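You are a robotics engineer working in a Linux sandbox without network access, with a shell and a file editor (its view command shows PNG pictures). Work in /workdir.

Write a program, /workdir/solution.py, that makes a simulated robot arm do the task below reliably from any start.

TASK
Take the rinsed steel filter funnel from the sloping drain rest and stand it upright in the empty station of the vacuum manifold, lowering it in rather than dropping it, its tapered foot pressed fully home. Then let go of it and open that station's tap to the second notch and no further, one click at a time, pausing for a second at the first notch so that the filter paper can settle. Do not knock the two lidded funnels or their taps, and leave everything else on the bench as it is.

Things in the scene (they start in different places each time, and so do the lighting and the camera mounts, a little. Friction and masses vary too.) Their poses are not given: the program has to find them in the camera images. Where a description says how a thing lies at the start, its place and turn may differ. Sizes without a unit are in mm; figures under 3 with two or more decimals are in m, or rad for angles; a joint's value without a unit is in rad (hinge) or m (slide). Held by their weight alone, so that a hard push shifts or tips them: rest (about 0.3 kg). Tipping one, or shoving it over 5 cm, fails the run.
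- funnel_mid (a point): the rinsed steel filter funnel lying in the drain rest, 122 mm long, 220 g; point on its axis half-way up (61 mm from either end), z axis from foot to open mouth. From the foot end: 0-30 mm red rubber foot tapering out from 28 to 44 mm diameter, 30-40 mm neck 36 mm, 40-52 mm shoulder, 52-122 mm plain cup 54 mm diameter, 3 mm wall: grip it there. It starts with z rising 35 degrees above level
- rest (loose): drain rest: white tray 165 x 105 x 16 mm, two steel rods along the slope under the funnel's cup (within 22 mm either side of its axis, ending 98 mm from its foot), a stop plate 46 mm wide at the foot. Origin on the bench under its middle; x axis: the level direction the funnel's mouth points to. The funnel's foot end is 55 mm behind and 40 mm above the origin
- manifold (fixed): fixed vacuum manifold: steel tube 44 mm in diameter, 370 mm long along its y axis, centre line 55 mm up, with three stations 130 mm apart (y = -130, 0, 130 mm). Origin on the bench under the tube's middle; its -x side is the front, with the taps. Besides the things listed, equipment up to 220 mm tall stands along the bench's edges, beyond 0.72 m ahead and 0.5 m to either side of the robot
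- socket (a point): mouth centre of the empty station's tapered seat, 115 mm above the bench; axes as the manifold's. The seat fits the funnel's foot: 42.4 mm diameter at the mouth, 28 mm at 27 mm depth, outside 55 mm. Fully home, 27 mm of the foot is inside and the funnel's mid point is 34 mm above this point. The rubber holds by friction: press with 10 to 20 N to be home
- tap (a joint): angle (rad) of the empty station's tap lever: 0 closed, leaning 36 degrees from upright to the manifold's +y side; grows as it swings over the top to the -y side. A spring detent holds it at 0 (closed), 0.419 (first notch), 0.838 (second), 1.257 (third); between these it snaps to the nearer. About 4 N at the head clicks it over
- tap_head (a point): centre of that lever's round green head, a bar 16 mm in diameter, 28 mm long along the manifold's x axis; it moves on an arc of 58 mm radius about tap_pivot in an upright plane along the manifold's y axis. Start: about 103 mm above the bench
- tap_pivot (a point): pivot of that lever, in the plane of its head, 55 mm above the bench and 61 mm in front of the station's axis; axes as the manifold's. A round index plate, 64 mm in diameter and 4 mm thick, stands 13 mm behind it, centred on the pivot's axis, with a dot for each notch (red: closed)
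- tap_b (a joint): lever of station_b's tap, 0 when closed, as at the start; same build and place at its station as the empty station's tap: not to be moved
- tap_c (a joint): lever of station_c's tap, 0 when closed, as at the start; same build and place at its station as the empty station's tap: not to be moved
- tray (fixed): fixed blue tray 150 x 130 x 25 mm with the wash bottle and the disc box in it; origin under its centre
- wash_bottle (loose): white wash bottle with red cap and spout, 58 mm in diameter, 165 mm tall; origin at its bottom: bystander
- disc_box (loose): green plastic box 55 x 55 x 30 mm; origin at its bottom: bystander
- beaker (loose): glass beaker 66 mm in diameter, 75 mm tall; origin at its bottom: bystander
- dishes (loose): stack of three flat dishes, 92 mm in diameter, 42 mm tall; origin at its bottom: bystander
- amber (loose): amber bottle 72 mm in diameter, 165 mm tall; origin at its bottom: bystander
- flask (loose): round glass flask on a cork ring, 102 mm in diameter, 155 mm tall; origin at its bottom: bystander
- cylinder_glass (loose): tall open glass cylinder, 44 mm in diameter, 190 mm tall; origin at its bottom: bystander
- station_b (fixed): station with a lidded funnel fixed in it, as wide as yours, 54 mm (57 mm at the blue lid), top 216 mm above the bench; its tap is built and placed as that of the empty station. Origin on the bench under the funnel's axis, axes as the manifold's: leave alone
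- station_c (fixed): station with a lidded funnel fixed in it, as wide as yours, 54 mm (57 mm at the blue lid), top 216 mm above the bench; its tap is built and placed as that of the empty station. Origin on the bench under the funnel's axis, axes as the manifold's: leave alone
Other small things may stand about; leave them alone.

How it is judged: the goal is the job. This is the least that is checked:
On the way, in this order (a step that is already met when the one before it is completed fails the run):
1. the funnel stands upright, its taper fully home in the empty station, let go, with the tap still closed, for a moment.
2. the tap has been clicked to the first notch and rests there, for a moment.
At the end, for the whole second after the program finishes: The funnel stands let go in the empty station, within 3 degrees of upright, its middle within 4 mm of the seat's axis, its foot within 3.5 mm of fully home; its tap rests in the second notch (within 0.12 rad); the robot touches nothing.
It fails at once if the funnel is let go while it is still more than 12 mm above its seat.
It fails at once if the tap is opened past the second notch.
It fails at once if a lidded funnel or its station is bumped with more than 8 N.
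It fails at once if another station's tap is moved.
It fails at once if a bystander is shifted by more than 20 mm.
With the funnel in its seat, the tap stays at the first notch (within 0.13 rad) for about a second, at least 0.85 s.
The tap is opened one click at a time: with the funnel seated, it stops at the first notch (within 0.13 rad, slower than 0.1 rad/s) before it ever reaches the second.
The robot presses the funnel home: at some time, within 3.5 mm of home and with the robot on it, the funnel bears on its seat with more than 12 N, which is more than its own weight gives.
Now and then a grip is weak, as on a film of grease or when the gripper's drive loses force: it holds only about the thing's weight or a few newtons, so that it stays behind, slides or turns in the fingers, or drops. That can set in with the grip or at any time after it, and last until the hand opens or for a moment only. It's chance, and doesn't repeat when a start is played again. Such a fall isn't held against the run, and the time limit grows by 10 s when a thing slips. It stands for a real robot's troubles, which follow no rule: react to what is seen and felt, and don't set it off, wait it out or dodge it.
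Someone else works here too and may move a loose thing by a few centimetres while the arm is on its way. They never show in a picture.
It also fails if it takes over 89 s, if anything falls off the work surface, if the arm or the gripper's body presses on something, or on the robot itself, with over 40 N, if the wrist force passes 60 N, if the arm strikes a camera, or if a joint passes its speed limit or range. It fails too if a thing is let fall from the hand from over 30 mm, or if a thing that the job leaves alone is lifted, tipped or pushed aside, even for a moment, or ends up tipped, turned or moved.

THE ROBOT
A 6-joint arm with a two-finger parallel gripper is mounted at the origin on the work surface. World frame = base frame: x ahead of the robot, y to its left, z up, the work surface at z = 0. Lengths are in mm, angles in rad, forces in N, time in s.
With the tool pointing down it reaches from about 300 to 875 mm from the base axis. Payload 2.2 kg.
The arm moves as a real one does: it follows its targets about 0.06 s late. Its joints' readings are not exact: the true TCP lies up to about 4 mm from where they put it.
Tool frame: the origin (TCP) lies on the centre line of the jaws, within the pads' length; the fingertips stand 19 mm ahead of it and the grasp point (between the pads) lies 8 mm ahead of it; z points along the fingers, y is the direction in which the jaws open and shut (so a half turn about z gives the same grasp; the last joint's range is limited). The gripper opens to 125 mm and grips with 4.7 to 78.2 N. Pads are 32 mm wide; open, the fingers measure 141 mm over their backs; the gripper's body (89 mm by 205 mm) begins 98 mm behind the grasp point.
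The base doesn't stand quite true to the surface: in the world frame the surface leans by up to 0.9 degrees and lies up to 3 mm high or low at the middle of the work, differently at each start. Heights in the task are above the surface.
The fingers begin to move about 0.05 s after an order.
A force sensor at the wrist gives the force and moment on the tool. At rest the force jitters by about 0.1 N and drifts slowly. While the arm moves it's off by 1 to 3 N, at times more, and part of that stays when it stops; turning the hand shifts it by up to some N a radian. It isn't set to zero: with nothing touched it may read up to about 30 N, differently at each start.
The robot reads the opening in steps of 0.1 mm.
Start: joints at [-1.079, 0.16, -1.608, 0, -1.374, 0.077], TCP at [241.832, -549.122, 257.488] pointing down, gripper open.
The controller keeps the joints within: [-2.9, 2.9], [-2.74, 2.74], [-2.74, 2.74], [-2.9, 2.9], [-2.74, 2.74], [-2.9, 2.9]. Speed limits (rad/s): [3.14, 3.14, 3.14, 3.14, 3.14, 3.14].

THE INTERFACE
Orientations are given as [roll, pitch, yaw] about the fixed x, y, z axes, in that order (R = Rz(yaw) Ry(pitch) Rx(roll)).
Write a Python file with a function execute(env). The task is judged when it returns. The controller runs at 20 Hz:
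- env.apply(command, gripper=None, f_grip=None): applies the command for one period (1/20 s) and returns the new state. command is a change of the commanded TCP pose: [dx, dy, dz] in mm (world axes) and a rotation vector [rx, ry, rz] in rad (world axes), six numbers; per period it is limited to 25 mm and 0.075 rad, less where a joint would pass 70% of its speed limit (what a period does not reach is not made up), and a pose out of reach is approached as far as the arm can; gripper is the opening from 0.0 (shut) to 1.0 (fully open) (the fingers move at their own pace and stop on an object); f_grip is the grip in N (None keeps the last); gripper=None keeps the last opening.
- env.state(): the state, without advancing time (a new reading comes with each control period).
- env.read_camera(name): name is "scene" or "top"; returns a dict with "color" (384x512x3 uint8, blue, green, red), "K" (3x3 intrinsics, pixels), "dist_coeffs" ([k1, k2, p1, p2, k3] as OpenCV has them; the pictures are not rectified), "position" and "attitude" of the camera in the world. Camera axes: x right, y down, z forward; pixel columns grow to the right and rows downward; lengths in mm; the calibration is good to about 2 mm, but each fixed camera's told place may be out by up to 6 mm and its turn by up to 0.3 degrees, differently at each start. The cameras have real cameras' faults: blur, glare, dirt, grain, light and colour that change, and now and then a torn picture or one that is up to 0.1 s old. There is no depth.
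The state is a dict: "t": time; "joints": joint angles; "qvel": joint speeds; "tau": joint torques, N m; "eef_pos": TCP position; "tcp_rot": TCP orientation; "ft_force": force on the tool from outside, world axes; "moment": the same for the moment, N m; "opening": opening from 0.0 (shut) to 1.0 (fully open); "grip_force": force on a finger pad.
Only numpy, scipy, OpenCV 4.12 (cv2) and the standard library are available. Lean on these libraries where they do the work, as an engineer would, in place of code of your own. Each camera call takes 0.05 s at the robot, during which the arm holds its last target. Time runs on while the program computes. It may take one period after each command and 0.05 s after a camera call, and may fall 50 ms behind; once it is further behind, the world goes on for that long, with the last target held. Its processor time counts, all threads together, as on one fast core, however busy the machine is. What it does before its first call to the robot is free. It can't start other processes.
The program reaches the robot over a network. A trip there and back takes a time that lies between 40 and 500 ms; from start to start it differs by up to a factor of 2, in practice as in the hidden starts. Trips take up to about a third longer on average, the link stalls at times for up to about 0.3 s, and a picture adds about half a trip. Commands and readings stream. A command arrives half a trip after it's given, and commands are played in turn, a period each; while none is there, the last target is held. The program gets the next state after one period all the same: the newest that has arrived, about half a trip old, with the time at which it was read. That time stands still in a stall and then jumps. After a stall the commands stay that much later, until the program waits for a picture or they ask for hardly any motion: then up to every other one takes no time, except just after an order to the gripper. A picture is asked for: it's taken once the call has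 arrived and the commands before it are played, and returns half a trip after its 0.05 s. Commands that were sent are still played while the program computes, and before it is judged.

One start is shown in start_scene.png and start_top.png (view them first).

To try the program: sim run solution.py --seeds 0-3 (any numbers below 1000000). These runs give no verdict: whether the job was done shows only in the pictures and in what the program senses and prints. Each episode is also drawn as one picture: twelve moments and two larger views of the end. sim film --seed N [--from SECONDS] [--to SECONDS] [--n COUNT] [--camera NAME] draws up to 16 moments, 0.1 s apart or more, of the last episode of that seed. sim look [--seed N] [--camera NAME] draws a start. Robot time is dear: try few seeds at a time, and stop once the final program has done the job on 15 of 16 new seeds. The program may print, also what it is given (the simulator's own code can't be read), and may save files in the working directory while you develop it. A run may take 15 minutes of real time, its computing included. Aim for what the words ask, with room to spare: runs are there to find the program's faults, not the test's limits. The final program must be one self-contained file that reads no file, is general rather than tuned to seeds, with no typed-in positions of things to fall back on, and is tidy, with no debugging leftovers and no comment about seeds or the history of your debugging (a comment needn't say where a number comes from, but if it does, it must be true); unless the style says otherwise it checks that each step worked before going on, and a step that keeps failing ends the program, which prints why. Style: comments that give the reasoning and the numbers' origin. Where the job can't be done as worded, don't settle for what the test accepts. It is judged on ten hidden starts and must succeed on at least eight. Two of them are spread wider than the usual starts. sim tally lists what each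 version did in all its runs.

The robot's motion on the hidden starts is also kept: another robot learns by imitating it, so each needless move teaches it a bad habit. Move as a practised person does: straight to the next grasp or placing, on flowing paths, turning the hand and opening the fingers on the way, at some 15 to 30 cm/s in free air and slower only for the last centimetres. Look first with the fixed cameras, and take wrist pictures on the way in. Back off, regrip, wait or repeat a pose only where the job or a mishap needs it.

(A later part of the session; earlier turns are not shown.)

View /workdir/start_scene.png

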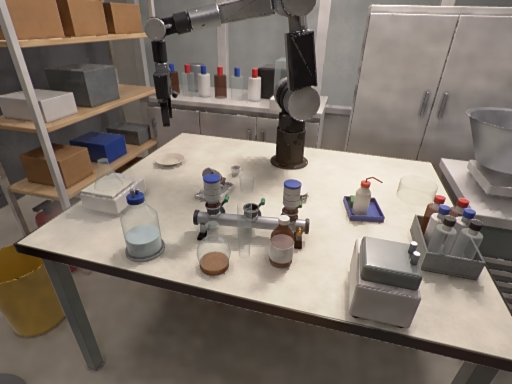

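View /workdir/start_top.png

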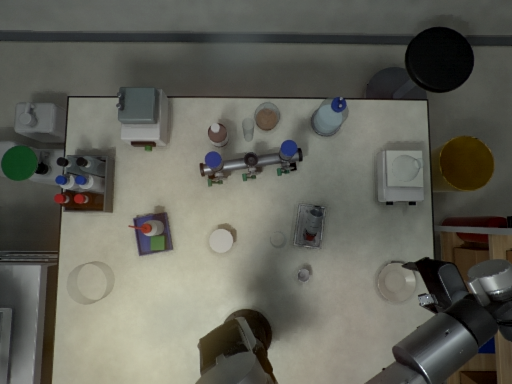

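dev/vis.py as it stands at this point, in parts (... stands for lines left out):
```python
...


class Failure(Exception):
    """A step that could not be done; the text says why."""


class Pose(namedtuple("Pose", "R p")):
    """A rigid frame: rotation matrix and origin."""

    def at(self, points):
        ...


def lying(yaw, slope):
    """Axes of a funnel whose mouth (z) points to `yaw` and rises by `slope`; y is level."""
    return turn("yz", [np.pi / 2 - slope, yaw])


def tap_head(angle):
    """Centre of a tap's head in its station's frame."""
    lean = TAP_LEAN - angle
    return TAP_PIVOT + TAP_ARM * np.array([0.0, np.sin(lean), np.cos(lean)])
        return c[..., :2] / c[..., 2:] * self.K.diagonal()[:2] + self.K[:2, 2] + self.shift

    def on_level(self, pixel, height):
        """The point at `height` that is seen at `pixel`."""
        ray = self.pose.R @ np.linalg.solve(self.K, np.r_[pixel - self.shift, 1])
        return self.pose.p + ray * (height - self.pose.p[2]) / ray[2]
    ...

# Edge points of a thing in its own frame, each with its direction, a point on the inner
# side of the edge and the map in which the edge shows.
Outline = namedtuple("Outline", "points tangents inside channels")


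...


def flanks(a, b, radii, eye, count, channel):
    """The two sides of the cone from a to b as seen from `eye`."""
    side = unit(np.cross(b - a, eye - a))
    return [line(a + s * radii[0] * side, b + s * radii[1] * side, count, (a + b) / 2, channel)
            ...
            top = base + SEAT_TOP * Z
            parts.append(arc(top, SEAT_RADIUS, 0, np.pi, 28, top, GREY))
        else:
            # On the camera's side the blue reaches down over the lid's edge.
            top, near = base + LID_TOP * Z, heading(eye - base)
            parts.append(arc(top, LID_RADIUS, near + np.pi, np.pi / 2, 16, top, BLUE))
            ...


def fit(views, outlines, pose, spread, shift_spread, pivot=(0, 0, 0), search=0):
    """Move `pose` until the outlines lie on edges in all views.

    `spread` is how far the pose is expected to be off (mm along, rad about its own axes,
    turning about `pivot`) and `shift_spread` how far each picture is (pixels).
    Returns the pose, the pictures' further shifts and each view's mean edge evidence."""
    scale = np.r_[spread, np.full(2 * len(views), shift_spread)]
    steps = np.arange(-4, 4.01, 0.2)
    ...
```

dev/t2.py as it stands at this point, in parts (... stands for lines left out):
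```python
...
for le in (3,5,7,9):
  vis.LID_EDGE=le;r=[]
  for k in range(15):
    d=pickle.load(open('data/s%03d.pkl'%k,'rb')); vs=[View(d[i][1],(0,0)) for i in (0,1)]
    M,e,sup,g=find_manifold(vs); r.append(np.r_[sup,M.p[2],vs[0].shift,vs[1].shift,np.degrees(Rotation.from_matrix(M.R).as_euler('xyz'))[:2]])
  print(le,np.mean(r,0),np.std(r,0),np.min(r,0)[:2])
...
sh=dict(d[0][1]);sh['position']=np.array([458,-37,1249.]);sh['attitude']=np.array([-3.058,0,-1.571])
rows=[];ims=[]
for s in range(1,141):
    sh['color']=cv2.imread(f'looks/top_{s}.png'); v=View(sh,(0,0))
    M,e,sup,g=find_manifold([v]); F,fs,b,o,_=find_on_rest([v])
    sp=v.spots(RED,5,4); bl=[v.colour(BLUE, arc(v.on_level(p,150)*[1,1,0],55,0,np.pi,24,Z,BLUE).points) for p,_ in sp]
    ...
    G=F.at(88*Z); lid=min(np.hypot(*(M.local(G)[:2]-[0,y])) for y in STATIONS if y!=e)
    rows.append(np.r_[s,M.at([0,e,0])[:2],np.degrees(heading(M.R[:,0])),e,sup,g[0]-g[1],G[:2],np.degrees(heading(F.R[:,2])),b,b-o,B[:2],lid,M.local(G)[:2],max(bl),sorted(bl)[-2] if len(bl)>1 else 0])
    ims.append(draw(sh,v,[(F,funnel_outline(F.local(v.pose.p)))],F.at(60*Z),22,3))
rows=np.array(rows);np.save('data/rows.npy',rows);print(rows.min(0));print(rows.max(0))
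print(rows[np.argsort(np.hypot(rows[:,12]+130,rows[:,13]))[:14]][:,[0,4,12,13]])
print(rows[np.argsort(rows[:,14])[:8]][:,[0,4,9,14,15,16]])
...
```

```bash
cd /workdir; cat > solution.py <<'E'
"""Seat a filter funnel in a vacuum manifold and open its tap by two clicks.

Plan
  1. Fit edge models of the manifold and the funnel to the two fixed cameras.
  2. Grip the cup with the hand leaning back, so that it leans forward, clear of the lidded
     funnels, once the funnel is upright. Look once more just before the grip.
  3. Above the seat, measure the held funnel with the same cameras that measured the seat.
     Their errors and the arm's cancel, and a slip in the fingers shows.
  4. Lower it in, press it home by force, let go.
  5. Push the tap over with the back of the shut fingers, feeling for each click.
Lengths are in mm, angles in rad, forces in N, times in s.
"""
import itertools
from collections import deque, namedtuple

import cv2
import numpy as np
from scipy.interpolate import BSpline
from scipy.ndimage import maximum_filter
from scipy.optimize import least_squares
from scipy.spatial.transform import Rotation

X, Y, Z = np.eye(3)

# Sizes from the task's description.
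FUNNEL_LENGTH, CUP_RADIUS = 122.0, 27.0
FUNNEL_PROFILE = ([0, 30, 30.01, 40, 52, 122], [14, 22, 18, 18, 27, 27])  # along, radius
REST_SLOPE, REST_FOOT_HEIGHT = np.radians(35), 40.0
STATIONS = (-130.0, 0.0, 130.0)
LID_TOP, LID_RADIUS = 216.0, 28.5
SEAT_TOP, SEAT_RADIUS, SEAT_DEPTH = 115.0, 27.5, 27.0
TUBE_HEIGHT, TUBE_RADIUS = 55.0, 22.0
TAP_PIVOT = np.array([-61.0, 0.0, 55.0])  # from the bench under the station's axis
TAP_ARM, TAP_LEAN, TAP_NOTCH, HEAD_RADIUS = 58.0, np.radians(36), 0.419, 8.0
PERIOD, JAW_SPAN = 0.05, 125.0
TIP_AHEAD, FINGER_THICKNESS = 19.0, 8.0
JOINT_LIMITS = np.array([2.9, 2.74, 2.74, 2.9, 2.74, 2.9])

LID_EDGE = 5.0  # height of the lids' blue edge, judged from the pictures
GRIP_ALONG = 85.0  # from the foot: the middle of the cup, so the pads lie wholly on it
GRIP_AHEAD = 6.0  # the funnel's axis ahead of the TCP: 2 mm deeper than the grasp point
GRIP_FORCE = 55.0  # two pads hold the press even at a friction of 0.2
PRESS_FORCE = 16.0  # the middle of what is asked: over 12 N, up to 20 N
HOVER = 22.0  # foot above the seat's mouth while it is measured; over twice the height error
TAP_TILT = np.radians(20)  # the hand's body then clears the lids and a 165 mm bottle
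TRAVEL_SPEED, NEAR_SPEED = 290.0, 170.0  # mm/s


class Failure(Exception):
    """A step that could not be done; the text says why."""


# ------------------------------------------------------------------ geometry
class Pose(namedtuple("Pose", "R p")):
    """A rigid frame: rotation matrix and origin."""

    def at(self, points):
        return np.asarray(points) @ self.R.T + self.p

    def local(self, points):
        return (np.asarray(points) - self.p) @ self.R

    def moved(self, shift):
        return Pose(self.R, self.p + shift)

    def times(self, other):
        return Pose(self.R @ other.R, self.at(other.p))

    def inverse(self):
        return Pose(self.R.T, -self.p @ self.R)


def turn(axes, angles):
    return Rotation.from_euler(axes, angles).as_matrix()


def unit(v):
    return v / np.linalg.norm(v, axis=-1, keepdims=True)


def heading(v):
    return np.arctan2(v[1], v[0])


def wrap(angle):
    return (angle + np.pi) % (2 * np.pi) - np.pi


def lying(yaw, slope):
    """Axes of a funnel whose mouth (z) points to `yaw` and rises by `slope`; y is level."""
    return turn("yz", [np.pi / 2 - slope, yaw])


def tap_head(angle):
    """Centre of a tap's head in its station's frame."""
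    lean = TAP_LEAN - angle
    return TAP_PIVOT + TAP_ARM * np.array([0.0, np.sin(lean), np.cos(lean)])


def hand_axes(yaw, tilt):
    """Fingers pointing down, swung by `tilt` towards `yaw`; the jaws' direction is level."""
    return turn("xyz", [np.pi, -tilt, yaw])


def arm_links(joints):
    """Elbow, wrist and TCP pose. The link sizes were fitted to the robot's own readings."""
    links = [(2, 1, [0, 15.86, 339.56]), (1, 1, [0, 0, 404.13]), (1, -1, [0, 0, 544.37]),
             (2, 1, [0, -61.81, 0]), (1, -1, [0, 0, 374.43]), (2, 1, [0, 0, 0])]
    R, p, points = np.eye(3), np.zeros(3), []
    for (axis, sign, offset), angle in zip(links, joints):
        R = R @ cv2.Rodrigues(sign * angle * np.eye(3)[axis])[0]
        p = p + R @ offset
        points.append(p)
    return points[1], points[2], Pose(R * [-1, -1, 1], p)


def reachable(hand):
    """Whether the arm gets there with the elbow up, off its limits and off its singular poses."""
    def miss(joints):
        tcp = arm_links(joints)[2]
        return np.r_[(tcp.p - hand.p) / 300, (tcp.R - hand.R).ravel()]

    base = heading(hand.p)
    found = least_squares(miss, [base, 0.2, -1.8, 0, -1.1, wrap(base - heading(hand.R[:, 0]))],
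                          method="lm", xtol=1e-4, max_nfev=120)
    joints = wrap(found.x)
    return (found.cost < 1e-6 and np.all(abs(joints) < JOINT_LIMITS - 0.04)
            and joints[2] < -0.3 and joints[4] < -0.25)


# -------------------------------------------------------------------- vision
GREY, RED, GREEN, BLUE = range(4)

# Edge points of a thing in its own frame, each with its direction, a point on the inner
# side of the edge and the map in which the edge shows.
Outline = namedtuple("Outline", "points tangents inside channels")


class View:
    """One rectified picture, split into a brightness map and three colour maps."""

    def __init__(self, shot, shift):
        self.K = np.asarray(shot["K"], float)
        self.pose = Pose(turn("xyz", shot["attitude"]), np.asarray(shot["position"], float))
        self.shift = np.array(shift, float)  # pixels; makes up for the error of the told pose
        image = cv2.undistort(shot["color"], self.K, np.asarray(shot["dist_coeffs"]))
        image = image.astype(np.float32)
        # The middle of both pictures is mostly neutral bench, which gives the white balance.
        white = np.median(image[130:300:4, 130:380:4].reshape(-1, 3), axis=0)
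        b, g, r = cv2.split(image * (170 / np.maximum(white, 1)).astype(np.float32))
        level = (b + g + r) / 3 + 60  # the offset keeps the grain in dark parts down
        self.maps = [np.log(level), (r - np.maximum(g, b) - abs(g - b) / 2) / level,
                     (g - (2 * r + b) / 3) / level, (b - (r + g) / 2) / level]
        self.slopes = [cv2.merge(np.gradient(cv2.GaussianBlur(m, (0, 0), 0.6))[::-1])
                       for m in self.maps]

    def project(self, points):
        c = self.pose.local(points)
        return c[..., :2] / c[..., 2:] * self.K.diagonal()[:2] + self.K[:2, 2] + self.shift

    def on_level(self, pixel, height):
        """The point at `height` that is seen at `pixel`."""
        ray = self.pose.R @ np.linalg.solve(self.K, np.r_[pixel - self.shift, 1])
        return self.pose.p + ray * (height - self.pose.p[2]) / ray[2]

    def colour(self, channel, points):
        return sample(self.maps[channel], self.project(points).reshape(1, -1, 2))[0]

    def spots(self, channel, radius):
        """Pixels of the colour's spots of about `radius` pixels in reach, strongest first."""
        m = self.maps[channel]
        spot = cv2.GaussianBlur(m, (0, 0), radius * 0.55) - cv2.GaussianBlur(m, (0, 0), radius)
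        peaks = (spot == cv2.dilate(spot, np.ones((2 * radius + 1,) * 2))) & (spot > 0.006)
        pixels = np.argwhere(peaks)[np.argsort(-spot[peaks]), ::-1].astype(float)
        return [pixel for pixel in pixels if in_reach(self.on_level(pixel, 100))]

    def trace(self, outline, pose):
        """Pixels of the outline at `pose`, and its outward normals in the picture."""
        pixels = self.project(pose.at(outline.points))
        along = unit(self.project(pose.at(outline.points + outline.tangents)) - pixels)
        normals = along[:, ::-1] * [1, -1]
        outward = pixels - self.project(pose.at(outline.inside))
        return pixels, normals * np.where(np.sum(normals * outward, 1) < 0, -1, 1)[:, None]

    def evidence(self, channels, probes, normals):
        """How clearly (0..1) an edge with each point's normal runs through each of its probes."""
        result = np.zeros(probes.shape[:2], np.float32)
        for channel in np.unique(channels):
            pick = channels == channel
            slope = sample(self.slopes[channel], probes[pick])
            du, dv = slope[..., 0], slope[..., 1]
            nu, nv = normals[pick].T[:, :, None].astype(np.float32)
            # Steel may be lighter or darker than what is behind it; a colour fades outward.
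            across = du * nu + dv * nv
            drop = abs(across) if channel == GREY else np.maximum(-across, 0)
            # Saturating early lets an edge count that glare or dirt has made faint.
            result[pick] = drop / (drop + 0.03) * drop ** 2 / (du ** 2 + dv ** 2 + 1e-9)
        return result

    def score(self, outline, pose, offsets):
        """Summed evidence for the outline, moved by each of the pixel offsets."""
        pixels, normals = self.trace(outline, pose)
        return self.evidence(outline.channels, pixels[:, None] + offsets, normals).sum(0)


def sample(image, pixels):
    return cv2.remap(image, pixels.astype(np.float32), None, cv2.INTER_CUBIC)


def grid(*axes):
    return np.stack(np.meshgrid(*axes), -1).reshape(-1, len(axes)).astype(float)


def pixel_grid(reach):
    return grid(*[np.arange(-reach, reach + 1)] * 2)


def in_reach(point):
    return point[0] > 100 and abs(point[1]) < 600 and 230 < np.hypot(*point[:2]) < 900


def edge(points, tangents, inside, channel):
    return Outline(points, np.broadcast_to(tangents, points.shape),
                   np.broadcast_to(inside, points.shape), np.full(len(points), channel))


def line(a, b, count, inside, channel):
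    return edge(np.linspace(a, b, count), unit(b - a), inside, channel)


def spokes(count, middle=0.0, span=np.pi):
    """Level unit vectors, spread evenly up to `span` to either side of the heading `middle`."""
    a = middle + span * (np.arange(count) * 2 + 1 - count) / count
    return np.stack([np.cos(a), np.sin(a), 0 * a], 1)


def arc(centre, radius, directions, inside, channel):
    return edge(centre + radius * directions, directions[:, [1, 0, 2]] * [-1, 1, 0], inside, channel)


def flanks(a, b, radii, eye, count, channel):
    """The two sides of the cone from a to b as seen from `eye`."""
    side = unit(np.cross(b - a, eye - a))
    return [line(a + s * radii[0] * side, b + s * radii[1] * side, count, (a + b) / 2, channel)
            for s in (-1, 1)]


def join(parts):
    return Outline(*map(np.concatenate, zip(*parts)))


def unhidden(outline, points, eye, solid, depths):
    """The outline without those of its `points` that have `solid` between them and the eye."""
    keep = ~solid(points[:, None] + unit(eye - points)[:, None] * depths[:, None]).any(1)
    return Outline(*(field[keep] for field in outline))


def in_funnel(points):
    radius = np.interp(points[..., 2], *FUNNEL_PROFILE, left=0, right=0)
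    return np.hypot(points[..., 0], points[..., 1]) < radius - 1


def funnel_outline(view, pose, solid=None):
    """What the view sees of a funnel (origin at the foot's end, z to the mouth) at `pose`."""
    eye = pose.local(view.pose.p)
    foot_side = heading(eye) + (0 if eye[2] > 0 else np.pi)
    outline = join([
        arc(FUNNEL_LENGTH * Z, CUP_RADIUS, spokes(28), 100 * Z, GREY),
        *flanks(54 * Z, 118 * Z, (CUP_RADIUS, CUP_RADIUS), eye, 12, GREY),
        *flanks(3 * Z, 27 * Z, (14.8, 21.2), eye, 7, RED),
        arc(0 * Z, 14, spokes(10, foot_side, 1.2), 15 * Z, RED)])
    outline = unhidden(outline, outline.points, eye, in_funnel, np.arange(4.0, 130, 6))
    if solid:
        outline = unhidden(outline, pose.at(outline.points), view.pose.p, solid,
                           np.r_[0:60:5, 60:720:20])
    return outline


def head_outline(centre, eye):
    """A tap's head seen from above."""
    return join([*flanks(centre - 10 * X, centre + 10 * X, (HEAD_RADIUS,) * 2, eye, 4, GREEN),
                 *(line(end - 4 * Y, end + 4 * Y, 3, centre, GREEN)
                   for end in (centre - 14 * X, centre + 14 * X))])


def manifold_outline(view, pose, empty):
    eye, parts = pose.local(view.pose.p), []
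    for y in STATIONS:
        if y == empty:
            top = y * Y + SEAT_TOP * Z
            parts.append(arc(top, SEAT_RADIUS, spokes(28), top, GREY))
        else:
            # On the camera's side the blue reaches down over the lid's edge.
            top = y * Y + LID_TOP * Z
            near = spokes(16, heading(eye - top), np.pi / 2)
            parts.append(arc(top, LID_RADIUS, -near, top, BLUE))
            parts.append(arc(top - LID_EDGE * Z, LID_RADIUS, near, top, BLUE))
        if eye[2] > np.hypot(*eye[:2]):  # from the side, the funnels often hide the taps
            parts.append(head_outline(y * Y + tap_head(0), eye))
    for y in (-65, 65):
        middle = y * Y + TUBE_HEIGHT * Z
        parts += flanks(middle - 25 * Y, middle + 25 * Y, (TUBE_RADIUS,) * 2, eye, 5, GREY)
    return join(parts)


def robot_solid(state):
    """A test for points inside a somewhat generous model of the hand and the forearm."""
    elbow, wrist, hand = arm_links(state["joints"])
    forearm = Pose(Rotation.align_vectors([elbow - wrist], [Z])[0].as_matrix(), wrist)
    finger_middle = (state["opening"] * JAW_SPAN + FINGER_THICKNESS) / 2

    def solid(points):
        x, y, z = np.moveaxis(hand.local(points), -1, 0)
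        u, v, w = np.moveaxis(forearm.local(points), -1, 0)
        return (((abs(x) < 19) & (abs(abs(y) - finger_middle) < 8) & (abs(z + 45) < 67))
                | ((abs(x) < 45) & (abs(y) < 105) & (abs(z + 150) < 52))
                | ((np.hypot(x, y) < 45) & (abs(z + 280) < 100))
                | ((np.hypot(u, v) < np.where(w < 60, 110, 60)) & (w > -60) & (w < 550)))
    return solid


def fit(views, outlines, pose, frame, spread, shift_spread, shifts=None):
    """Move `pose` until the outlines lie on edges in all views.

    `spread` is how far it is expected to be off, along and about the axes of `frame`, and
    `shift_spread` how far each picture is, in pixels. Returns the pose, the pictures' further
    shifts and each view's mean evidence."""
    scale = np.r_[spread, np.full(2 * len(views), shift_spread)]
    relative = frame.inverse().times(pose)
    steps = np.linspace(-4, 4, 41)

    def unpack(x):
        x = x * scale
        change = Pose(cv2.Rodrigues(x[3:6])[0], x[:3])
        return frame.times(change).times(relative), x[6:].reshape(-1, 2)

    def misses(x, matches):
        moved, shifts = unpack(x)
        return np.concatenate([x] + [
            weight * np.sum((view.project(moved.at(outline.points)) + shift - target) * normals, 1)
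            for view, outline, shift, (target, normals, weight)
            in zip(views, outlines, shifts, matches)])

    x = np.zeros(len(scale))
    if shifts is not None:
        x[6:] = np.ravel(shifts) / shift_spread
    for window in (2.0, 1.7, 1.4, 1.2, 1.0, 1.0):  # pixels; narrows as the fit settles
        moved, shifts = unpack(x)
        matches, support = [], []
        for view, outline, shift in zip(views, outlines, shifts):
            pixels, normals = view.trace(outline, moved)
            probes = (pixels + shift)[:, None] + normals[:, None] * steps[:, None]
            evidence = view.evidence(outline.channels, probes, normals)
            support.append(evidence[:, len(steps) // 2].sum() / max(len(pixels), 1))
            peaks = evidence * (evidence == maximum_filter(evidence, (1, 3)))
            peaks[:, [0, -1]] = 0
            peaks *= np.exp(-0.5 * (steps / window) ** 2)
            best = peaks.argmax(1)
            weight = 2 * peaks.max(1) / np.hypot(1, 2 * steps[best] / window)
            matches.append((probes[np.arange(len(best)), best], normals, weight))
        x = least_squares(misses, x, args=(matches,), max_nfev=2).x
    return *unpack(x), np.array(support)


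def find_manifold(views):
    """The manifold's pose and the y of its empty station, or None. Also aligns the views."""
    top = views[0]
    lids = [top.on_level(pixel, LID_TOP) for pixel in top.spots(BLUE, 9)[:8]]
    guesses = []
    for (a, b), (ya, yb) in itertools.product(itertools.permutations(lids, 2),
                                              itertools.combinations(STATIONS, 2)):
        if abs(np.linalg.norm(b - a) - (yb - ya)) < 14:
            R = turn("z", heading(b - a) - np.pi / 2)
            pose = Pose(R, (a + b) / 2 - R @ [0, (ya + yb) / 2, LID_TOP])
            empty = sum(STATIONS) - ya - yb
            score = top.score(manifold_outline(top, pose, empty), pose, pixel_grid(1))
            guesses.append((score.max(), pose, empty))
    if not guesses:
        return None
    _, pose, empty = max(guesses, key=lambda guess: guess[0])
    outlines = [manifold_outline(view, pose, empty) for view in views]
    # 6 mm and 0.3 degrees in each camera can put the two pictures some 6 pixels apart.
    offsets = pixel_grid(7)
    shifts = [offsets[view.score(outline, pose, offsets).argmax()]
              for view, outline in zip(views, outlines)]
    pose, shifts, support = fit(views, outlines, pose, pose,
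                                [15, 15, 2.5, 0.007, 0.007, 0.05], 1.2, shifts)
    print("manifold", pose.at([0, empty, 0]).round(1), empty, support.round(2), shifts.round(1).ravel())  # DEV
    if support[0] < 0.4:
        return None
    for view, shift in zip(views, shifts):
        view.shift += shift
    return pose, empty


def on_blue_tray(top, pixel):
    """Whether a red spot is the wash bottle's cap: the bench below it is then blue."""
    below = top.on_level(pixel, 140) * [1, 1, 0]
    return np.median(top.colour(BLUE, below + 52 * spokes(24))) > 0.1


def best_placing(views, poses, shifts, solid=None):
    """Of all `poses`, each moved by all `shifts`, the one the views support best, and its score."""
    best = (-np.inf, None)
    for pose in poses:
        total, middle = np.zeros(len(shifts)), pose.at(60 * Z)
        for view in views:
            outline = funnel_outline(view, pose, solid)
            offsets = view.project(middle + shifts) - view.project(middle)
            # Clutter alone gives about 0.25 a point; without it, being hidden is no loss.
            total += view.score(outline, pose, offsets) - 0.25 * len(outline.points)
        if total.max() > best[0]:
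            best = (total.max(), pose.moved(shifts[total.argmax()]))
    return best


def refine_lying(views, pose, solid=None):
    """Fit a funnel that lies on the rest or the bench: its slope and height are nearly known."""
    frame = Pose(turn("z", heading(pose.R[:, 2])), pose.at(60 * Z))
    outlines = [funnel_outline(view, pose, solid) for view in views]
    pose, _, support = fit(views, outlines, pose, frame, [8, 8, 3, 0.005, 0.008, 0.1], 0.5)
    return pose, support


def find_funnel(views, lies, solid=None):
    """Search the whole reach for the funnel. `lies` lists (slope, height of the foot's end)."""
    top = views[0]
    shifts = grid(*[np.arange(-7, 8, 3.5)] * 2, [0])
    spots = [pixel for pixel in top.spots(RED, 5) if not on_blue_tray(top, pixel)]
    guesses = []
    for pixel, (slope, height) in itertools.product(spots[:7], lies):
        red = top.on_level(pixel, height + 15 * np.sin(slope))  # the middle of the foot
        axes = [lying(yaw, slope) for yaw in np.radians(np.arange(-180, 180, 10))]
        guesses.append(best_placing([top], [Pose(R, red - 15 * R[:, 2]) for R in axes], shifts, solid))
    guesses.sort(key=lambda guess: -guess[0])
    fits = [refine_lying(views, pose, solid) for _, pose in guesses[:2]]
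    print("funnel", [round(g[0], 1) for g in guesses[:3]], [(f[0].p.round(1), round(np.degrees(heading(f[0].R[:, 2])), 1), f[1].round(2)) for f in fits])  # DEV
    pose, support = max(fits, key=lambda f: 2 * f[1][0] + f[1][-1], default=(None, [0]))
    return pose if support[0] > 0.35 else None


def find_again(views, pose, solid):
    """The lying funnel near where it was: someone may have moved it by a few centimetres."""
    middle = pose.at(60 * Z)
    poses = [Pose(R @ pose.R, middle - 60 * R @ pose.R[:, 2])
             for R in (turn("z", yaw) for yaw in np.radians(np.arange(-24, 25, 8)))]
    stay = best_placing(views, [pose], grid([-2, 0, 2], [-2, 0, 2], [0]), solid)
    move = best_placing(views, poses, grid(*[np.arange(-60, 61, 4)] * 2, [0]), solid)
    found, support = refine_lying(views, pose if move[0] < stay[0] + 6 else move[1], solid)
    print("again", round(stay[0], 1), round(move[0], 1), (move[1].p - pose.p).round(1), (found.at(85 * Z) - pose.at(85 * Z)).round(1), round(np.degrees(heading(found.R[:, 2]) - heading(pose.R[:, 2])), 1), support.round(2))  # DEV
    return pose if move[0] < stay[0] + 6 else found


def find_held(views, expected, solid):
    """The funnel in the fingers, or None. It can only have slid or swung between the pads."""
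    grip = Pose(expected.R, expected.at(GRIP_ALONG * Z))
    shifts = grid(np.arange(-12, 13, 3), np.arange(-9, 10, 3), np.arange(-36, 16, 3)) @ grip.R.T
    score, pose = best_placing(views, [expected], shifts, solid)
    outlines = [funnel_outline(view, pose, solid) for view in views]
    frame = Pose(pose.R, pose.at(GRIP_ALONG * Z))
    pose, sh, support = fit(views, outlines, pose, frame, [6, 6, 6, 0.004, 0.015, 0.001], 0.3)
    print("held", round(score, 1), expected.local(pose.p).round(1), np.degrees(expected.R.T @ pose.R[:, 2]).round(1)[:2], support.round(2), [len(o.points) for o in outlines], sh.round(1).ravel())  # DEV
    return pose if support[1] > 0.3 else None


def read_tap(top, station):
    """The notch in which the top camera sees the tap's head."""
    eye = station.local(top.pose.p)
    scores = [top.score(head_outline(tap_head(notch * TAP_NOTCH), eye), station, pixel_grid(1)).max()
              for notch in range(4)]
    print("tap", np.round(scores, 1))  # DEV
    return int(np.argmax(scores))


# -------------------------------------------------------------------- motion
def as_vector(hand):
    """Position, roll, pitch and yaw. The yaw is taken within half a turn of the arm's own
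    heading, so that blending two of these keeps the last joint in its range."""
    roll, pitch, yaw = Rotation.from_matrix(hand.R).as_euler("xyz")
    base = heading(hand.p)
    return np.r_[hand.p, roll % (2 * np.pi), pitch, base + wrap(yaw - base)]


def curve(hands):
    """A smooth curve from the first pose to the last that rounds off those between."""
    degree = min(2, len(hands) - 1)
    knots = np.r_[[0] * degree, np.linspace(0, 1, len(hands) - degree + 1), [1] * degree]
    return BSpline(knots, [as_vector(hand) for hand in hands], degree)(np.linspace(0, 1, 300))


def timed(path, speed, end_speed):
    """One pose a period along `path`, easing in, round the bends and out."""
    acceleration = 700.0
    # A turn counts as 350 mm a radian: at most 0.83 rad/s, which the wrist can follow anywhere.
    steps = np.diff(path, axis=0) * [1, 1, 1, 350, 350, 350]
    length = np.maximum(*np.linalg.norm(steps.reshape(-1, 2, 3), axis=2).T) + 1e-6
    bend = np.linalg.norm(np.diff(steps[:, :3] / length[:, None], axis=0), axis=1) / length[1:]
    limit = np.r_[0, np.minimum(speed ** 2, acceleration / (bend + 1e-9)), end_speed ** 2]
    gain = 2 * acceleration * np.r_[0, np.cumsum(length)]
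    v = np.sqrt(np.minimum(np.minimum.accumulate(limit - gain) + gain,
                           np.minimum.accumulate((limit + gain)[::-1])[::-1] - gain).clip(0))
    clock = np.r_[0, np.cumsum(2 * length / (v[1:] + v[:-1]))]
    ticks = np.linspace(0, clock[-1], int(np.ceil(clock[-1] / PERIOD)) + 1)[1:]
    rows = np.stack([np.interp(ticks, clock, column) for column in path.T], 1)
    return [Pose(turn("xyz", row[3:]), row[:3]) for row in rows]


class Robot:
    """Keeps the commanded pose, the latest readings and the cameras' alignment."""

    def __init__(self, env):
        self.env = env
        self.state = env.state()
        self.target = self.hand
        self.forces = deque([self.state["ft_force"]], maxlen=5)
        self.zero = self.state["ft_force"]
        self.shifts = np.zeros((2, 2))

    @property
    def hand(self):
        return Pose(turn("xyz", self.state["tcp_rot"]), np.asarray(self.state["eef_pos"]))

    @property
    def gap(self):
        return self.state["opening"] * JAW_SPAN

    def force(self, count=1):
        """Outside force since the last tare, averaged over the last `count` readings."""
        return np.mean(list(self.forces)[-count:], axis=0) - self.zero

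    def tare(self):
        self.zero = np.mean(self.forces, axis=0)

    def step(self, hand=None, gap=None, grip=None):
        hand = self.target if hand is None else hand
        spin = Rotation.from_matrix(hand.R @ self.target.R.T).as_rotvec()
        self.state = self.env.apply(np.r_[hand.p - self.target.p, spin],
                                    None if gap is None else gap / JAW_SPAN, grip)
        self.target = hand
        self.forces.append(self.state["ft_force"])

    def wait(self, seconds, until=None):
        for _ in range(round(seconds / PERIOD)):
            if until and until():
                return True
            self.step()
        return False

    def move(self, hands, speed, stop=None, end_speed=0.0, gap=None):
        """Follow a curve through `hands`; False if `stop` cut it short. `gap` gives the
        fingers' opening for each pose on the way."""
        for hand in timed(curve([self.target, *hands]), speed, end_speed):
            self.step(hand, gap and gap(hand))
            if stop and stop():
                return False
        return True

    def pushed(self, limit):
        return lambda: np.linalg.norm(self.force(2)) > limit

    def look(self, names=("top", "scene")):
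        """Pictures, taken while the arm stands still."""
        views = []
        for name, shift in zip(names, self.shifts):
            views.append(View(self.env.read_camera(name), shift))
            self.state = self.env.state()
            self.forces.append(self.state["ft_force"])
        return views

    def resync(self):
        """Only changes of the target are sent, so in free air take it anew from the readings."""
        self.state = self.env.state()
        self.target = self.hand


# ------------------------------------------------------------------- the job
class Job:
    def __init__(self, env):
        self.robot = Robot(env)

    def run(self):
        funnel = self.survey()
        held = self.pick(funnel)
        held = self.carry(held)
        self.seat(held)
        self.open_tap(held)

    def survey(self):
        for _ in range(4):
            views = self.robot.look()
            manifold = find_manifold(views)
            funnel = manifold and find_funnel(views, [(REST_SLOPE, REST_FOOT_HEIGHT)])
            if funnel:
                break
        else:
            raise Failure("the funnel was not found" if manifold else "the manifold was not found")
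        self.robot.shifts = [view.shift for view in views]
        pose, empty = manifold
        self.station = Pose(pose.R, pose.at(empty * Y))
        self.lids = np.array([[y - empty] for y in STATIONS if y != empty]) * Y
        return funnel

    def above_seat(self, height):
        """The funnel upright with its foot `height` above the seat's mouth."""
        return Pose(self.station.R, self.station.at((SEAT_TOP + height) * Z))

    def plan_grasp(self, funnel):
        axis = funnel.R[:, 2]
        for lean in np.radians([35, 40, 30, 45, 25, 50]):
            R = hand_axes(heading(axis), lean - np.arccos(axis[2]))
            grasp = Pose(R, funnel.at(GRIP_ALONG * Z) - GRIP_AHEAD * R[:, 2])
            ready = grasp.moved(-90 * R[:, 2])
            held = grasp.inverse().times(Pose(lying(heading(axis), np.arcsin(axis[2])), funnel.p))
            seated = self.above_seat(-SEAT_DEPTH).times(held.inverse())
            if all(map(reachable, (ready, grasp, seated))):
                return ready, grasp, held
        raise Failure("the funnel lies where the hand cannot take it")

    def pick(self, funnel):
        robot = self.robot
        ready, grasp, held = self.plan_grasp(funnel)
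        over = Pose(ready.R, ready.p - ready.R[:, 2] * (285 - ready.p[2]) / -ready.R[2, 2])
        near = Pose(ready.R, over.p + 130 * unit(robot.target.p - over.p) * [1, 1, 0])
        robot.move([near, over, ready], TRAVEL_SPEED, gap=lambda hand: JAW_SPAN)
        views = robot.look()
        found = find_again(views, funnel, robot_solid(robot.state))
        robot.resync()
        if found is not funnel:
            ready, grasp, held = self.plan_grasp(found)
        robot.tare()
        if not robot.move([grasp.moved(-60 * grasp.R[:, 2]), grasp], NEAR_SPEED, robot.pushed(9)):
            raise Failure("bump")
        robot.step(gap=0, grip=GRIP_FORCE)
        robot.wait(1.5, lambda: robot.state["grip_force"] > 0.6 * GRIP_FORCE)
        print("grip", robot.state["t"], robot.gap, robot.force().round(1))  # DEV
        return held

    def carry(self, held):
        robot, station = self.robot, self.station
        hover = self.above_seat(HOVER).times(held.inverse())
        start = robot.target
        level = hover.p[2] + 25
        lifted = Pose(start.R, np.r_[start.p[:2], max(start.p[2], level - 20)])
        a, b = station.local(lifted.p), station.local(hover.p + 25 * Z)
        side = np.sign(a[1])
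        outer = side * max(side * self.lids[:, 1])
        for detour in ([], [[-130, side * 60, b[2]]],
                       [[-125, outer + side * 80, b[2]], [-125, side * 40, b[2]]]):
            points = np.array([a, *detour, b])
            share = np.r_[0, np.cumsum(np.linalg.norm(np.diff(points, axis=0), axis=1))]
            angles = np.linspace(0, 1, 2)
            ends = as_vector(start)[3:], as_vector(hover)[3:]
            hands = [Pose(turn("xyz", ends[0] + (ends[1] - ends[0]) * (0.1 + 0.9 * s)), station.at(p))
                     for p, s in zip(points, share / share[-1])]
            hands = [start.moved(40 * Z), *hands, hover]
            track = station.local(curve([start, *hands])[:, :3])
            if np.linalg.norm((track[:, None] - self.lids)[..., :2], axis=2).min() > 95:
                break
        robot.move(hands, TRAVEL_SPEED)
        robot.wait(0.1)
        views = robot.look()
        robot.resync()
        found = find_held(views, robot.hand.times(held), robot_solid(robot.state))
        if found is None:
            raise Failure("lost")
        return robot.hand.inverse().times(found)

    def seat(self, held):
        robot = self.robot
        place = lambda height: self.above_seat(height).times(held.inverse())
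        down = -self.station.R[:, 2]
        home = place(-SEAT_DEPTH)
        robot.tare()
        robot.move([place(8), place(-SEAT_DEPTH + 10)], 60, robot.pushed(4), end_speed=12)
        for _ in range(80):
            f = robot.force()
            print("%.2f" % robot.state["t"], home.R[0, 0].round(2), (robot.target.p - home.p).round(2), (robot.hand.p - home.p).round(2), f.round(1), robot.state["moment"].round(2))  # DEV
            if f[2] > PRESS_FORCE - 3:
                break
            robot.step(robot.target.moved(down * (0.5 if f[2] < 2 else 0.2)))
        for _ in range(12):
            robot.step()
            print("%.2f" % robot.state["t"], (robot.target.p - home.p).round(2), (robot.hand.p - home.p).round(2), robot.force().round(1), robot.state["moment"].round(2))  # DEV
        self.station = self.station.moved(robot.hand.p - home.p)
        robot.step(gap=80)
        robot.wait(1, lambda: robot.gap > 66)

    def pusher(self, angle, back=0.0):
        """The hand with the back of its shut fingers against the head of a tap at `angle`."""
        R = hand_axes(0, TAP_TILT)
        tip = tap_head(angle) + (HEAD_RADIUS + FINGER_THICKNESS + back) * Y + 11 * R[:, 2]
        return self.station.times(Pose(R, tip - TIP_AHEAD * R[:, 2] - 2 * X))

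    def open_tap(self, held):
        robot, station = self.robot, self.station
        start = self.pusher(0, 9)
        clear = robot.target.moved(station.R @ [-70, 0, 5])
        robot.move([clear, start.moved(55 * Z), start], NEAR_SPEED,
                   gap=lambda hand: 0 if station.local(hand.p)[0] < -55 else None)
        robot.wait(0.3)
        robot.tare()
        for notch in (1, 2):
            for hand in timed(curve([robot.target, self.pusher((notch - 0.6) * TAP_NOTCH), self.pusher((notch - 0.15) * TAP_NOTCH)]), 35, 0) + [None] * 20:
                robot.step(hand)
                print("%.2f" % robot.state["t"], station.local(robot.hand.p).round(1), (robot.force() @ station.R).round(1), round(robot.gap, 1))  # DEV
        away = robot.target.moved(station.R @ [0, 6, 12])
        robot.move([away, Pose(station.R @ hand_axes(0, 0.45), station.at([-105, 25, 210]))], NEAR_SPEED)
        read_tap(robot.look(["top"])[0], station)


def execute(env):
    try:
        Job(env).run()
    except Failure as failure:
        print("Stopped:", failure)
E
cat > dev/wrap.py <<'E'

_execute = execute
def execute(env):
    import pickle, os, traceback
    class W:
        log=[]; shots=[]
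        def state(s): return env.state()
        def apply(s,c,g=None,f=None):
            r=env.apply(c,g,f); s.log.append((np.array(c),g,r)); return r
        def read_camera(s,n):
            c=env.read_camera(n); s.shots.append((n,c,env.state())); return c
    w=W()
    try: _execute(w)
    except Exception: print(traceback.format_exc())
    pickle.dump((w.log,w.shots),open('/workdir/data/last.pkl','wb'))
E
cat > dev/run.sh <<'E'
#!/bin/bash
cd /workdir; cat ${SRC:-solution.py} dev/wrap.py > dev/logged.py
for s in "$@"; do sim run dev/logged.py --seeds $s; mv data/last.pkl data/r$s${TAG}.pkl; done
E
chmod +x dev/run.sh
cat > dev/t2.py <<'E'
import sys,pickle,time; sys.path.insert(0,'.')
from solution import *
import solution
np.set_printoptions(suppress=True,linewidth=200,precision=2,legacy='1.25')
for k in range(15):
    d=pickle.load(open('data/s%03d.pkl'%k,'rb'))
    for j in ((0,2) if k==11 else (0,)):
      t=time.time();vs=[View(d[i+j][1],(0,0)) for i in (0,1)]
      find_manifold(vs);t1=time.time();find_funnel(vs,[(REST_SLOPE,40)]);print(k,round(t1-t,2),round(time.time()-t1,2))
sh=dict(d[0][1]);sh['position']=np.array([458,-37,1249.]);sh['attitude']=np.array([-3.058,0,-1.571])
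rows=np.load('data/rows.npy')
import io,contextlib
for s in range(1,141):
    sh['color']=cv2.imread(f'looks/top_{s}.png'); v=View(sh,(0,0)); o=io.StringIO()
    with contextlib.redirect_stdout(o): M=find_manifold([v]);F=find_funnel([v],[(REST_SLOPE,40)])
    g=eval(o.getvalue().split('funnel ')[1].split(']')[0]+']')
    if M is None or F is None or np.abs(F.at(88*Z)[:2]-rows[s-1,7:9]).max()>5 or M[1]!=rows[s-1,4] or g[0]<22 or (len(g)>1 and g[0]-g[1]<8): print(s,o.getvalue())
E
OMP_NUM_THREADS=1 python3 dev/t2.py
```

```text
manifold [638.  -86.5  -0.8] 0.0 [0.66 0.78] [-0.5 -2.5  0.3 -1.6]
funnel [24.7, 19.5, 8.1] [(array([285.1, 377.6,  40.7]), -19.8, array([0.59, 0.64], dtype=float32)), (array([ 311.2, -278.5,   40. ]), -74.4, array([0.51, 0.2 ], dtype=float32))]
0 0.08 0.19
manifold [508.  101.2  -3.9] 130.0 [0.7  0.76] [-1.2  0.2 -1.3  1.4]
funnel [28.5, 14.2, 13.9] [(array([ 323.7, -337.9,   40.4]), -25.7, array([0.65, 0.67], dtype=float32)), (array([493.9, -35.2,  42.4]), 92.5, array([0.45, 0.19], dtype=float32))]
1 0.07 0.2
manifold [500.1  69.5  -0.9] 130.0 [0.7  0.73] [ 0.6 -0.9  1.1  1.3]
funnel [29.6, 21.5, 13.0] [(array([522.4, 232.9,  39.2]), -6.2, array([0.68, 0.56], dtype=float32)), (array([ 464.1, -399.8,   39.4]), 162.8, array([0.56, 0.06], dtype=float32))]
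2 0.06 0.19
manifold [ 647.8 -255.1   -4.2] -130.0 [0.69 0.74] [ 0.4 -1.3  0.6  1.3]
funnel [33.2, 14.9, 13.4] [(array([ 498.9, -433.6,   36.6]), 18.3, array([0.7 , 0.65], dtype=float32)), (array([ 641.6, -123.5,   39.6]), 100.8, array([0.42, 0.21], dtype=float32))]
3 0.06 0.19
manifold [637.2 -62.4  -1.6] 0.0 [0.74 0.62] [-0.  -0.3  0.  -0.7]
funnel [31.1, 12.0, 10.5] [(array([ 287.3, -397. ,   40.4]), -19.5, array([0.68, 0.68], dtype=float32)), (array([ 625.5, -257.1,   41.1]), 131.0, array([0.4 , 0.26], dtype=float32))]
4 0.05 0.19
manifold [641.8 -88.2  -2.6] -130.0 [0.69 0.81] [-0.9 -1.2 -0.6  0.4]
funnel [24.5, 22.6, 10.9] [(array([384.3, 242.6,  40.9]), 4.9, array([0.63, 0.64], dtype=float32)), (array([ 407.9, -343. ,   40.3]), -179.3, array([0.55, 0.18], dtype=float32))]
5 0.05 0.18
manifold [597.  -52.1  -3.1] -130.0 [0.74 0.62] [-0.1 -0.   0.1  0.3]
funnel [31.1, 12.7, 11.1] [(array([402.2, 360.8,  39.5]), -2.0, array([0.67, 0.79], dtype=float32)), (array([565.7,  76.2,  40.1]), 80.1, array([0.43, 0.21], dtype=float32))]
6 0.06 0.19
manifold [634.6 -24.7  -2. ] 0.0 [0.72 0.68] [ 0.4 -1.5  0.1 -0.3]
funnel [34.9, 12.4, 11.3] [(array([448.2, 354.6,  42.6]), 6.7, array([0.74, 0.63], dtype=float32)), (array([ 386.6, -352.6,   42.6]), 63.6, array([0.42, 0.17], dtype=float32))]
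7 0.05 0.18
manifold [702.   83.7  -3.4] 0.0 [0.74 0.67] [ 0.1 -0.1  0.3  1.7]
funnel [30.5, 10.3, 9.8] [(array([ 342.7, -419.4,   39.7]), -0.5, array([0.71, 0.57], dtype=float32)), (array([432.5, 116.9,  40.6]), 63.0, array([0.4 , 0.19], dtype=float32))]
8 0.07 0.19
manifold [587.6 -84.4  -1.7] -130.0 [0.69 0.74] [ 0.5 -0.6  0.6  0.2]
funnel [28.6, 17.4, 12.6] [(array([ 439.1, -301.5,   43.1]), 21.2, array([0.61, 0.6 ], dtype=float32)), (array([459.8, 412.4,  40. ]), -125.1, array([0.52, 0.08], dtype=float32))]
9 0.06 0.19
manifold [593.5 116.8  -1.3] 130.0 [0.72 0.77] [ 0.6 -0.4  1.2  0.6]
funnel [28.3, 13.2, 12.3] [(array([397.7, 281.5,  39.7]), -2.2, array([0.67, 0.73], dtype=float32)), (array([533.3,  -5.9,  38.3]), 61.4, array([0.43, 0.23], dtype=float32))]
10 0.07 0.19
manifold [527.   20.9  -2.6] 130.0 [0.66 0.71] [-0.2  0.5 -0.5  1.1]
funnel [28.6, 9.9, 6.7] [(array([ 367.4, -426.6,   39.3]), -0.3, array([0.63, 0.64], dtype=float32)), (array([465. , -96.1,  36.7]), -104.8, array([0.42, 0.34], dtype=float32))]
11 0.06 0.19
manifold [527.2  21.8  -2.8] 130.0 [0.62 0.7 ] [ 0.   0.4 -0.5  1. ]
funnel [24.4, 9.1, 3.7] [(array([ 367.7, -426.1,   39. ]), -0.8, array([0.55, 0.65], dtype=float32)), (array([511.4, -77.3,  39.7]), 80.8, array([0.39, 0.19], dtype=float32))]
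11 0.07 0.19
manifold [627.4  56.2  -2.9] 0.0 [0.71 0.71] [-0.7 -0.7 -0.2  1.3]
funnel [33.2, 23.8, 13.6] [(array([468.6, 300.5,  40.4]), 20.7, array([0.64, 0.49], dtype=float32)), (array([ 533.4, -326.3,   41.1]), 178.6, array([0.58, 0.28], dtype=float32))]
12 0.06 0.19
manifold [539.1  93.4  -0.3] 0.0 [0.69 0.74] [-0.1 -0.1  0.3  0.3]
funnel [28.6, 13.7, 12.1] [(array([ 563.9, -251.7,   40.6]), 30.3, array([0.62, 0.73], dtype=float32)), (array([557.4,  -5.8,  38.8]), 99.8, array([0.43, 0.25], dtype=float32))]
13 0.07 0.19
manifold [498.7 -72.3  -2. ] 0.0 [0.7 0.7] [-0.5  0.  -0.7  1. ]
funnel [30.7, 14.3, 13.9] [(array([376.6, 180.7,  37.9]), 21.0, array([0.68, 0.61], dtype=float32)), (array([ 469.5, -201.8,   42.9]), 89.8, array([0.43, 0.29], dtype=float32))]
14 0.05 0.19
3 manifold [ 658.7 -274.6   -1. ] -130.0 [0.69] [ 0.3 -0.6]
funnel [32.1, 13.5, 12.9] [(array([ 504.5, -448.7,   39.9]), 17.0, array([0.7], dtype=float32)), (array([ 644. , -145.6,   40.1]), 98.1, array([0.43], dtype=float32))]

5 manifold [650.6 -78.9  -1.1] -130.0 [0.69] [-0.2 -0.2]
funnel [23.9, 21.8, 10.9] [(array([387.3, 250.1,  39.4]), 6.7, array([0.63], dtype=float32)), (array([ 418.6, -337.4,   39.8]), -177.6, array([0.55], dtype=float32))]

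11 manifold [524.1  11.9  -1.7] 130.0 [0.6] [0.3 0.2]
funnel [24.4, 9.5, 3.7] [(array([ 369.1, -439.8,   39.7]), 1.7, array([0.54], dtype=float32)), (array([493.4, -86.5,  39.6]), 71.9, array([0.39], dtype=float32))]

16 manifold [481.   27.1  -1.5] 0.0 [0.72] [0.2 0.3]
funnel [17.9, 17.1, 15.7] [(array([445.4, 183.6,  40.1]), -88.4, array([0.5], dtype=float32)), (array([324.7, 292.7,  40.6]), 106.8, array([0.44], dtype=float32))]

24 manifold [532.7 173.   -0.6] 130.0 [0.71] [-0.4  0.1]
funnel [32.3, 21.3, 14.0] [(array([ 492.2, -251.7,   39.7]), 8.3, array([0.69], dtype=float32)), (array([485.5, 404.7,  39.7]), -137.6, array([0.54], dtype=float32))]

28 manifold [562.7 102.   -2.5] 0.0 [0.73] [ 0.2 -0.2]
funnel [26.8, 18.1, 15.5] [(array([ 563. , -309.2,   39.9]), 27.8, array([0.63], dtype=float32)), (array([400. , 279.5,  40.1]), 89.0, array([0.49], dtype=float32))]

32 manifold [650.7 -78.7  -0.2] -130.0 [0.67] [ 0.2 -0.8]
funnel [14.2, 12.2, 11.3] [(array([642.5, 231. ,  40.4]), -114.7, array([0.45], dtype=float32)), (array([633.5,  56.4,  39.7]), -75.6, array([0.4], dtype=float32))]

34 manifold [626.6 215.8  -0.6] 130.0 [0.68] [-0.4  0.3]
funnel [32.8, 13.8, 13.0] [(array([ 272. , -389.1,   40. ]), -3.1, array([0.67], dtype=float32)), (array([595.2, -46.7,  40. ]), 100.6, array([0.42], dtype=float32))]

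37 manifold [ 694.3 -108.5    0. ] -130.0 [0.69] [0.  0.7]
funnel [17.4, 14.8, 12.8] [(array([ 474.3, -354.8,   40.4]), 164.7, array([0.51], dtype=float32)), (array([770.8,  49.8,  39.8]), 135.1, array([0.44], dtype=float32))]

39 manifold [661.9 175.8  -1. ] 130.0 [0.59] [-0.2 -0. ]
funnel [20.9, 14.1, 12.8] [(array([ 477.4, -383.5,   39.7]), 31.8, array([0.51], dtype=float32)), (array([425.9, 258.3,  40.1]), 129.2, array([0.44], dtype=float32))]

44 manifold [ 575.8 -118.7   -0.8] -130.0 [0.71] [ 0.1 -0.2]
funnel [21.1, 14.1, 12.1] [(array([327.9, 401.2,  40.3]), -137.1, array([0.52], dtype=float32)), (array([345.3, 344.8,  40. ]), -136.6, array([0.45], dtype=float32))]

49 manifold [ 602.8 -187.7   -0.9] -130.0 [0.71] [0.3 0.2]
funnel [27.0, 19.4, 14.3] [(array([547.9, 312.3,  39.9]), -32.3, array([0.62], dtype=float32)), (array([ 458.2, -326.3,   39.9]), -121.0, array([0.47], dtype=float32))]

53 manifold [565.    1.    2.6] 0.0 [0.67] [-0.4 -1.2]
funnel [30.2, 20.0, 12.1] [(array([334.9, 468.4,  40.1]), -19.6, array([0.66], dtype=float32)), (array([522.3, 166.5,  39.8]), -110.5, array([0.51], dtype=float32))]

58 manifold [545.9 171.3  -2.9] 130.0 [0.69] [0.5 0.8]
funnel [25.3, 21.1, 14.7] [(array([ 602.9, -221.7,   40.5]), 23.6, array([0.61], dtype=float32)), (array([504.2, 619.8,  39.6]), 20.3, array([0.54], dtype=float32))]

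72 manifold [581.9 -63.8   0.2] -130.0 [0.64] [0.1 0.6]
funnel [14.2, 12.3, 11.8] [(array([335.3, 285.8,  40. ]), -173.6, array([0.42], dtype=float32)), (array([568.4,  73. ,  40.2]), 70.3, array([0.42], dtype=float32))]

76 manifold [642.4 -87.5   2.4] -130.0 [0.68] [ 0.2 -1.3]
funnel [13.2, 9.3, 9.0] [(array([602.5, 188.9,  40. ]), -90.3, array([0.43], dtype=float32)), (array([592.6,  62.9,  40.1]), -78.9, array([0.38], dtype=float32))]

78 manifold [580.8 110.1   2.1] 0.0 [0.64] [-0.3 -1. ]
funnel [21.9, 14.6, 13.7] [(array([ 522.7, -191.6,   39.2]), 1.7, array([0.55], dtype=float32)), (array([380.5, 433.9,  40. ]), -143.5, array([0.45], dtype=float32))]

85 manifold [545.4  92.5  -1.3] 130.0 [0.71] [-0.1 -0.3]
funnel [35.1, 14.5, 12.7] [(array([562.1, 303.5,  39.6]), -40.9, array([0.72], dtype=float32)), (array([ 517.6, -203.4,   39.6]), 129.8, array([0.43], dtype=float32))]

89 manifold [570.1  98.8   1.3] 130.0 [0.67] [-0.3 -0.6]
funnel [10.9, 10.7, 10.7] [(array([ 475.2, -127.6,   40.1]), -42.6, array([0.42], dtype=float32)), (array([ 540.8, -236.5,   40.1]), 158.5, array([0.37], dtype=float32))]

93 manifold [536.2  84.6  -0.4] 130.0 [0.7] [-0.5  0.4]
funnel [34.0, 21.0, 14.3] [(array([549.8, 275.8,  39.5]), -30.5, array([0.7], dtype=float32)), (array([ 479.8, -411.2,   40.1]), 159.2, array([0.52], dtype=float32))]

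94 manifold [547.5  74.9   2.7] 0.0 [0.67] [-0.2 -0.9]
funnel [14.5, 14.1, 12.8] [(array([543.7, 246.9,  39.9]), -101.9, array([0.44], dtype=float32)), (array([475.3, -80. ,  39.9]), 87.5, array([0.43], dtype=float32))]

96 manifold [478.  212.6  -0.4] 130.0 [0.68] [-0.3  0.2]
funnel [32.6, 19.7, 14.6] [(array([ 542. , -240. ,   39.4]), 27.8, array([0.71], dtype=float32)), (array([390.7, 392.1,  39.5]), -177.8, array([0.5], dtype=float32))]

97 manifold [489.2 118.1   2.2] 0.0 [0.61] [-0.3 -1. ]
funnel [24.9, 17.8, 11.7] [(array([523.9, 421.7,  38.9]), -23.6, array([0.6], dtype=float32)), (array([ 486.7, -358.1,   40.5]), 88.1, array([0.54], dtype=float32))]

101 manifold [632.3 101.2   1.9] 130.0 [0.71] [ 0.  -0.7]
funnel [22.6, 16.6, 16.2] [(array([ 392.1, -301.6,   40.3]), -12.4, array([0.58], dtype=float32)), (array([562.7, 308. ,  39.8]), 114.8, array([0.46], dtype=float32))]

102 manifold [491.4 119.3  -2. ] 130.0 [0.68] [0.1 0.4]
funnel [32.4, 18.7, 13.8] [(array([596. , 254.8,  39.6]), -40.4, array([0.65], dtype=float32)), (array([ 441.1, -142.4,   40.1]), 85.5, array([0.49], dtype=float32))]

104 manifold [582.4  93.2   2.1] 0.0 [0.74] [ 0.  -1.2]
funnel [28.8, 21.7, 15.3] [(array([ 252.1, -304.3,   39.6]), -27.4, array([0.62], dtype=float32)), (array([452. , 265.3,  40.1]), 139.1, array([0.53], dtype=float32))]

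105 manifold [641.1  33.5   0.5] 130.0 [0.68] [-0.3  0.2]
funnel [19.6, 16.2, 10.0] [(array([ 349.4, -415.3,   40. ]), 71.2, array([0.54], dtype=float32)), (array([ 380.9, -360.1,   40.2]), 157.0, array([0.48], dtype=float32))]

110 manifold [512.9 -35.   -1.8] -130.0 [0.68] [0.  0.5]
funnel [19.8, 16.0, 12.1] [(array([470.8, 255.6,  40.3]), -70.2, array([0.51], dtype=float32)), (array([391.8, 421.3,  40.4]), -131.1, array([0.46], dtype=float32))]

111 manifold [621.3 129.8  -1.7] 130.0 [0.73] [-0.1 -0.4]
funnel [23.7, 23.1, 21.3] [(array([535.7, 411.6,  39.8]), -101.3, array([0.6], dtype=float32)), (array([ 362.5, -287.4,   39.2]), -3.9, array([0.57], dtype=float32))]

114 manifold [603.8  38.9   1.2] 130.0 [0.73] [-0.5 -1.2]
funnel [20.6, 12.8, 11.3] [(array([ 384.8, -314.3,   39.6]), 179.2, array([0.5], dtype=float32)), (array([587.8, -88.3,  40. ]), 86.8, array([0.41], dtype=float32))]

115 manifold [ 567.4 -144.7    1.9] -130.0 [0.63] [ 0.4 -0.6]
funnel [11.3, 11.1, 10.8] [(array([658.1, 238.9,  40.4]), 159.4, array([0.4], dtype=float32)), (array([518.3,  -2.8,  40. ]), 88.8, array([0.4], dtype=float32))]

116 manifold [635.5   8.8   2.5] 0.0 [0.67] [-0.1 -1.2]
funnel [12.2, 10.0, 8.4] [(array([585.7, 151.1,  40.1]), -84.6, array([0.41], dtype=float32)), (array([ 644.9, -144. ,   39.9]), 102.0, array([0.39], dtype=float32))]

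122 manifold [598.2  26.7  -2.5] 0.0 [0.7] [-0.2  0.1]
funnel [36.3, 17.2, 15.6] [(array([ 487.3, -344.6,   39.2]), 19.0, array([0.74], dtype=float32)), (array([421.3, 314.6,  40. ]), -171.3, array([0.46], dtype=float32))]

124 manifold [686.9 -90.8  -1.7] -130.0 [0.71] [ 0.3 -0.7]
funnel [23.6, 18.5, 12.2] [(array([ 487.1, -316.1,   39. ]), 16.8, array([0.62], dtype=float32)), (array([536.7, 327.1,  39.8]), 148.7, array([0.48], dtype=float32))]

127 manifold [ 605.6 -125.4   -2. ] 0.0 [0.66] [-0. -0.]
funnel [23.5, 9.1, 8.0] [(array([357.3, 316.5,  39.9]), -17.8, array([0.58], dtype=float32)), (array([ 310.1, -233.2,   40. ]), -173.3, array([0.36], dtype=float32))]

130 manifold [652.7  94.4  -1.1] 130.0 [0.68] [-0.1  0.5]
funnel [29.9, 21.2, 11.9] [(array([410.9, 276.1,  39.6]), -9.4, array([0.65], dtype=float32)), (array([ 486. , -359.5,   39.8]), 150.0, array([0.54], dtype=float32))]

138 manifold [576.  -86.8  -1.3] 0.0 [0.73] [-0.1  0.3]
funnel [31.6, 11.2, 10.7] [(array([ 409.8, -398.7,   39.6]), 16.1, array([0.69], dtype=float32)), (array([508.9,  56.7,  40.2]), -60.3, array([0.38], dtype=float32))]
```

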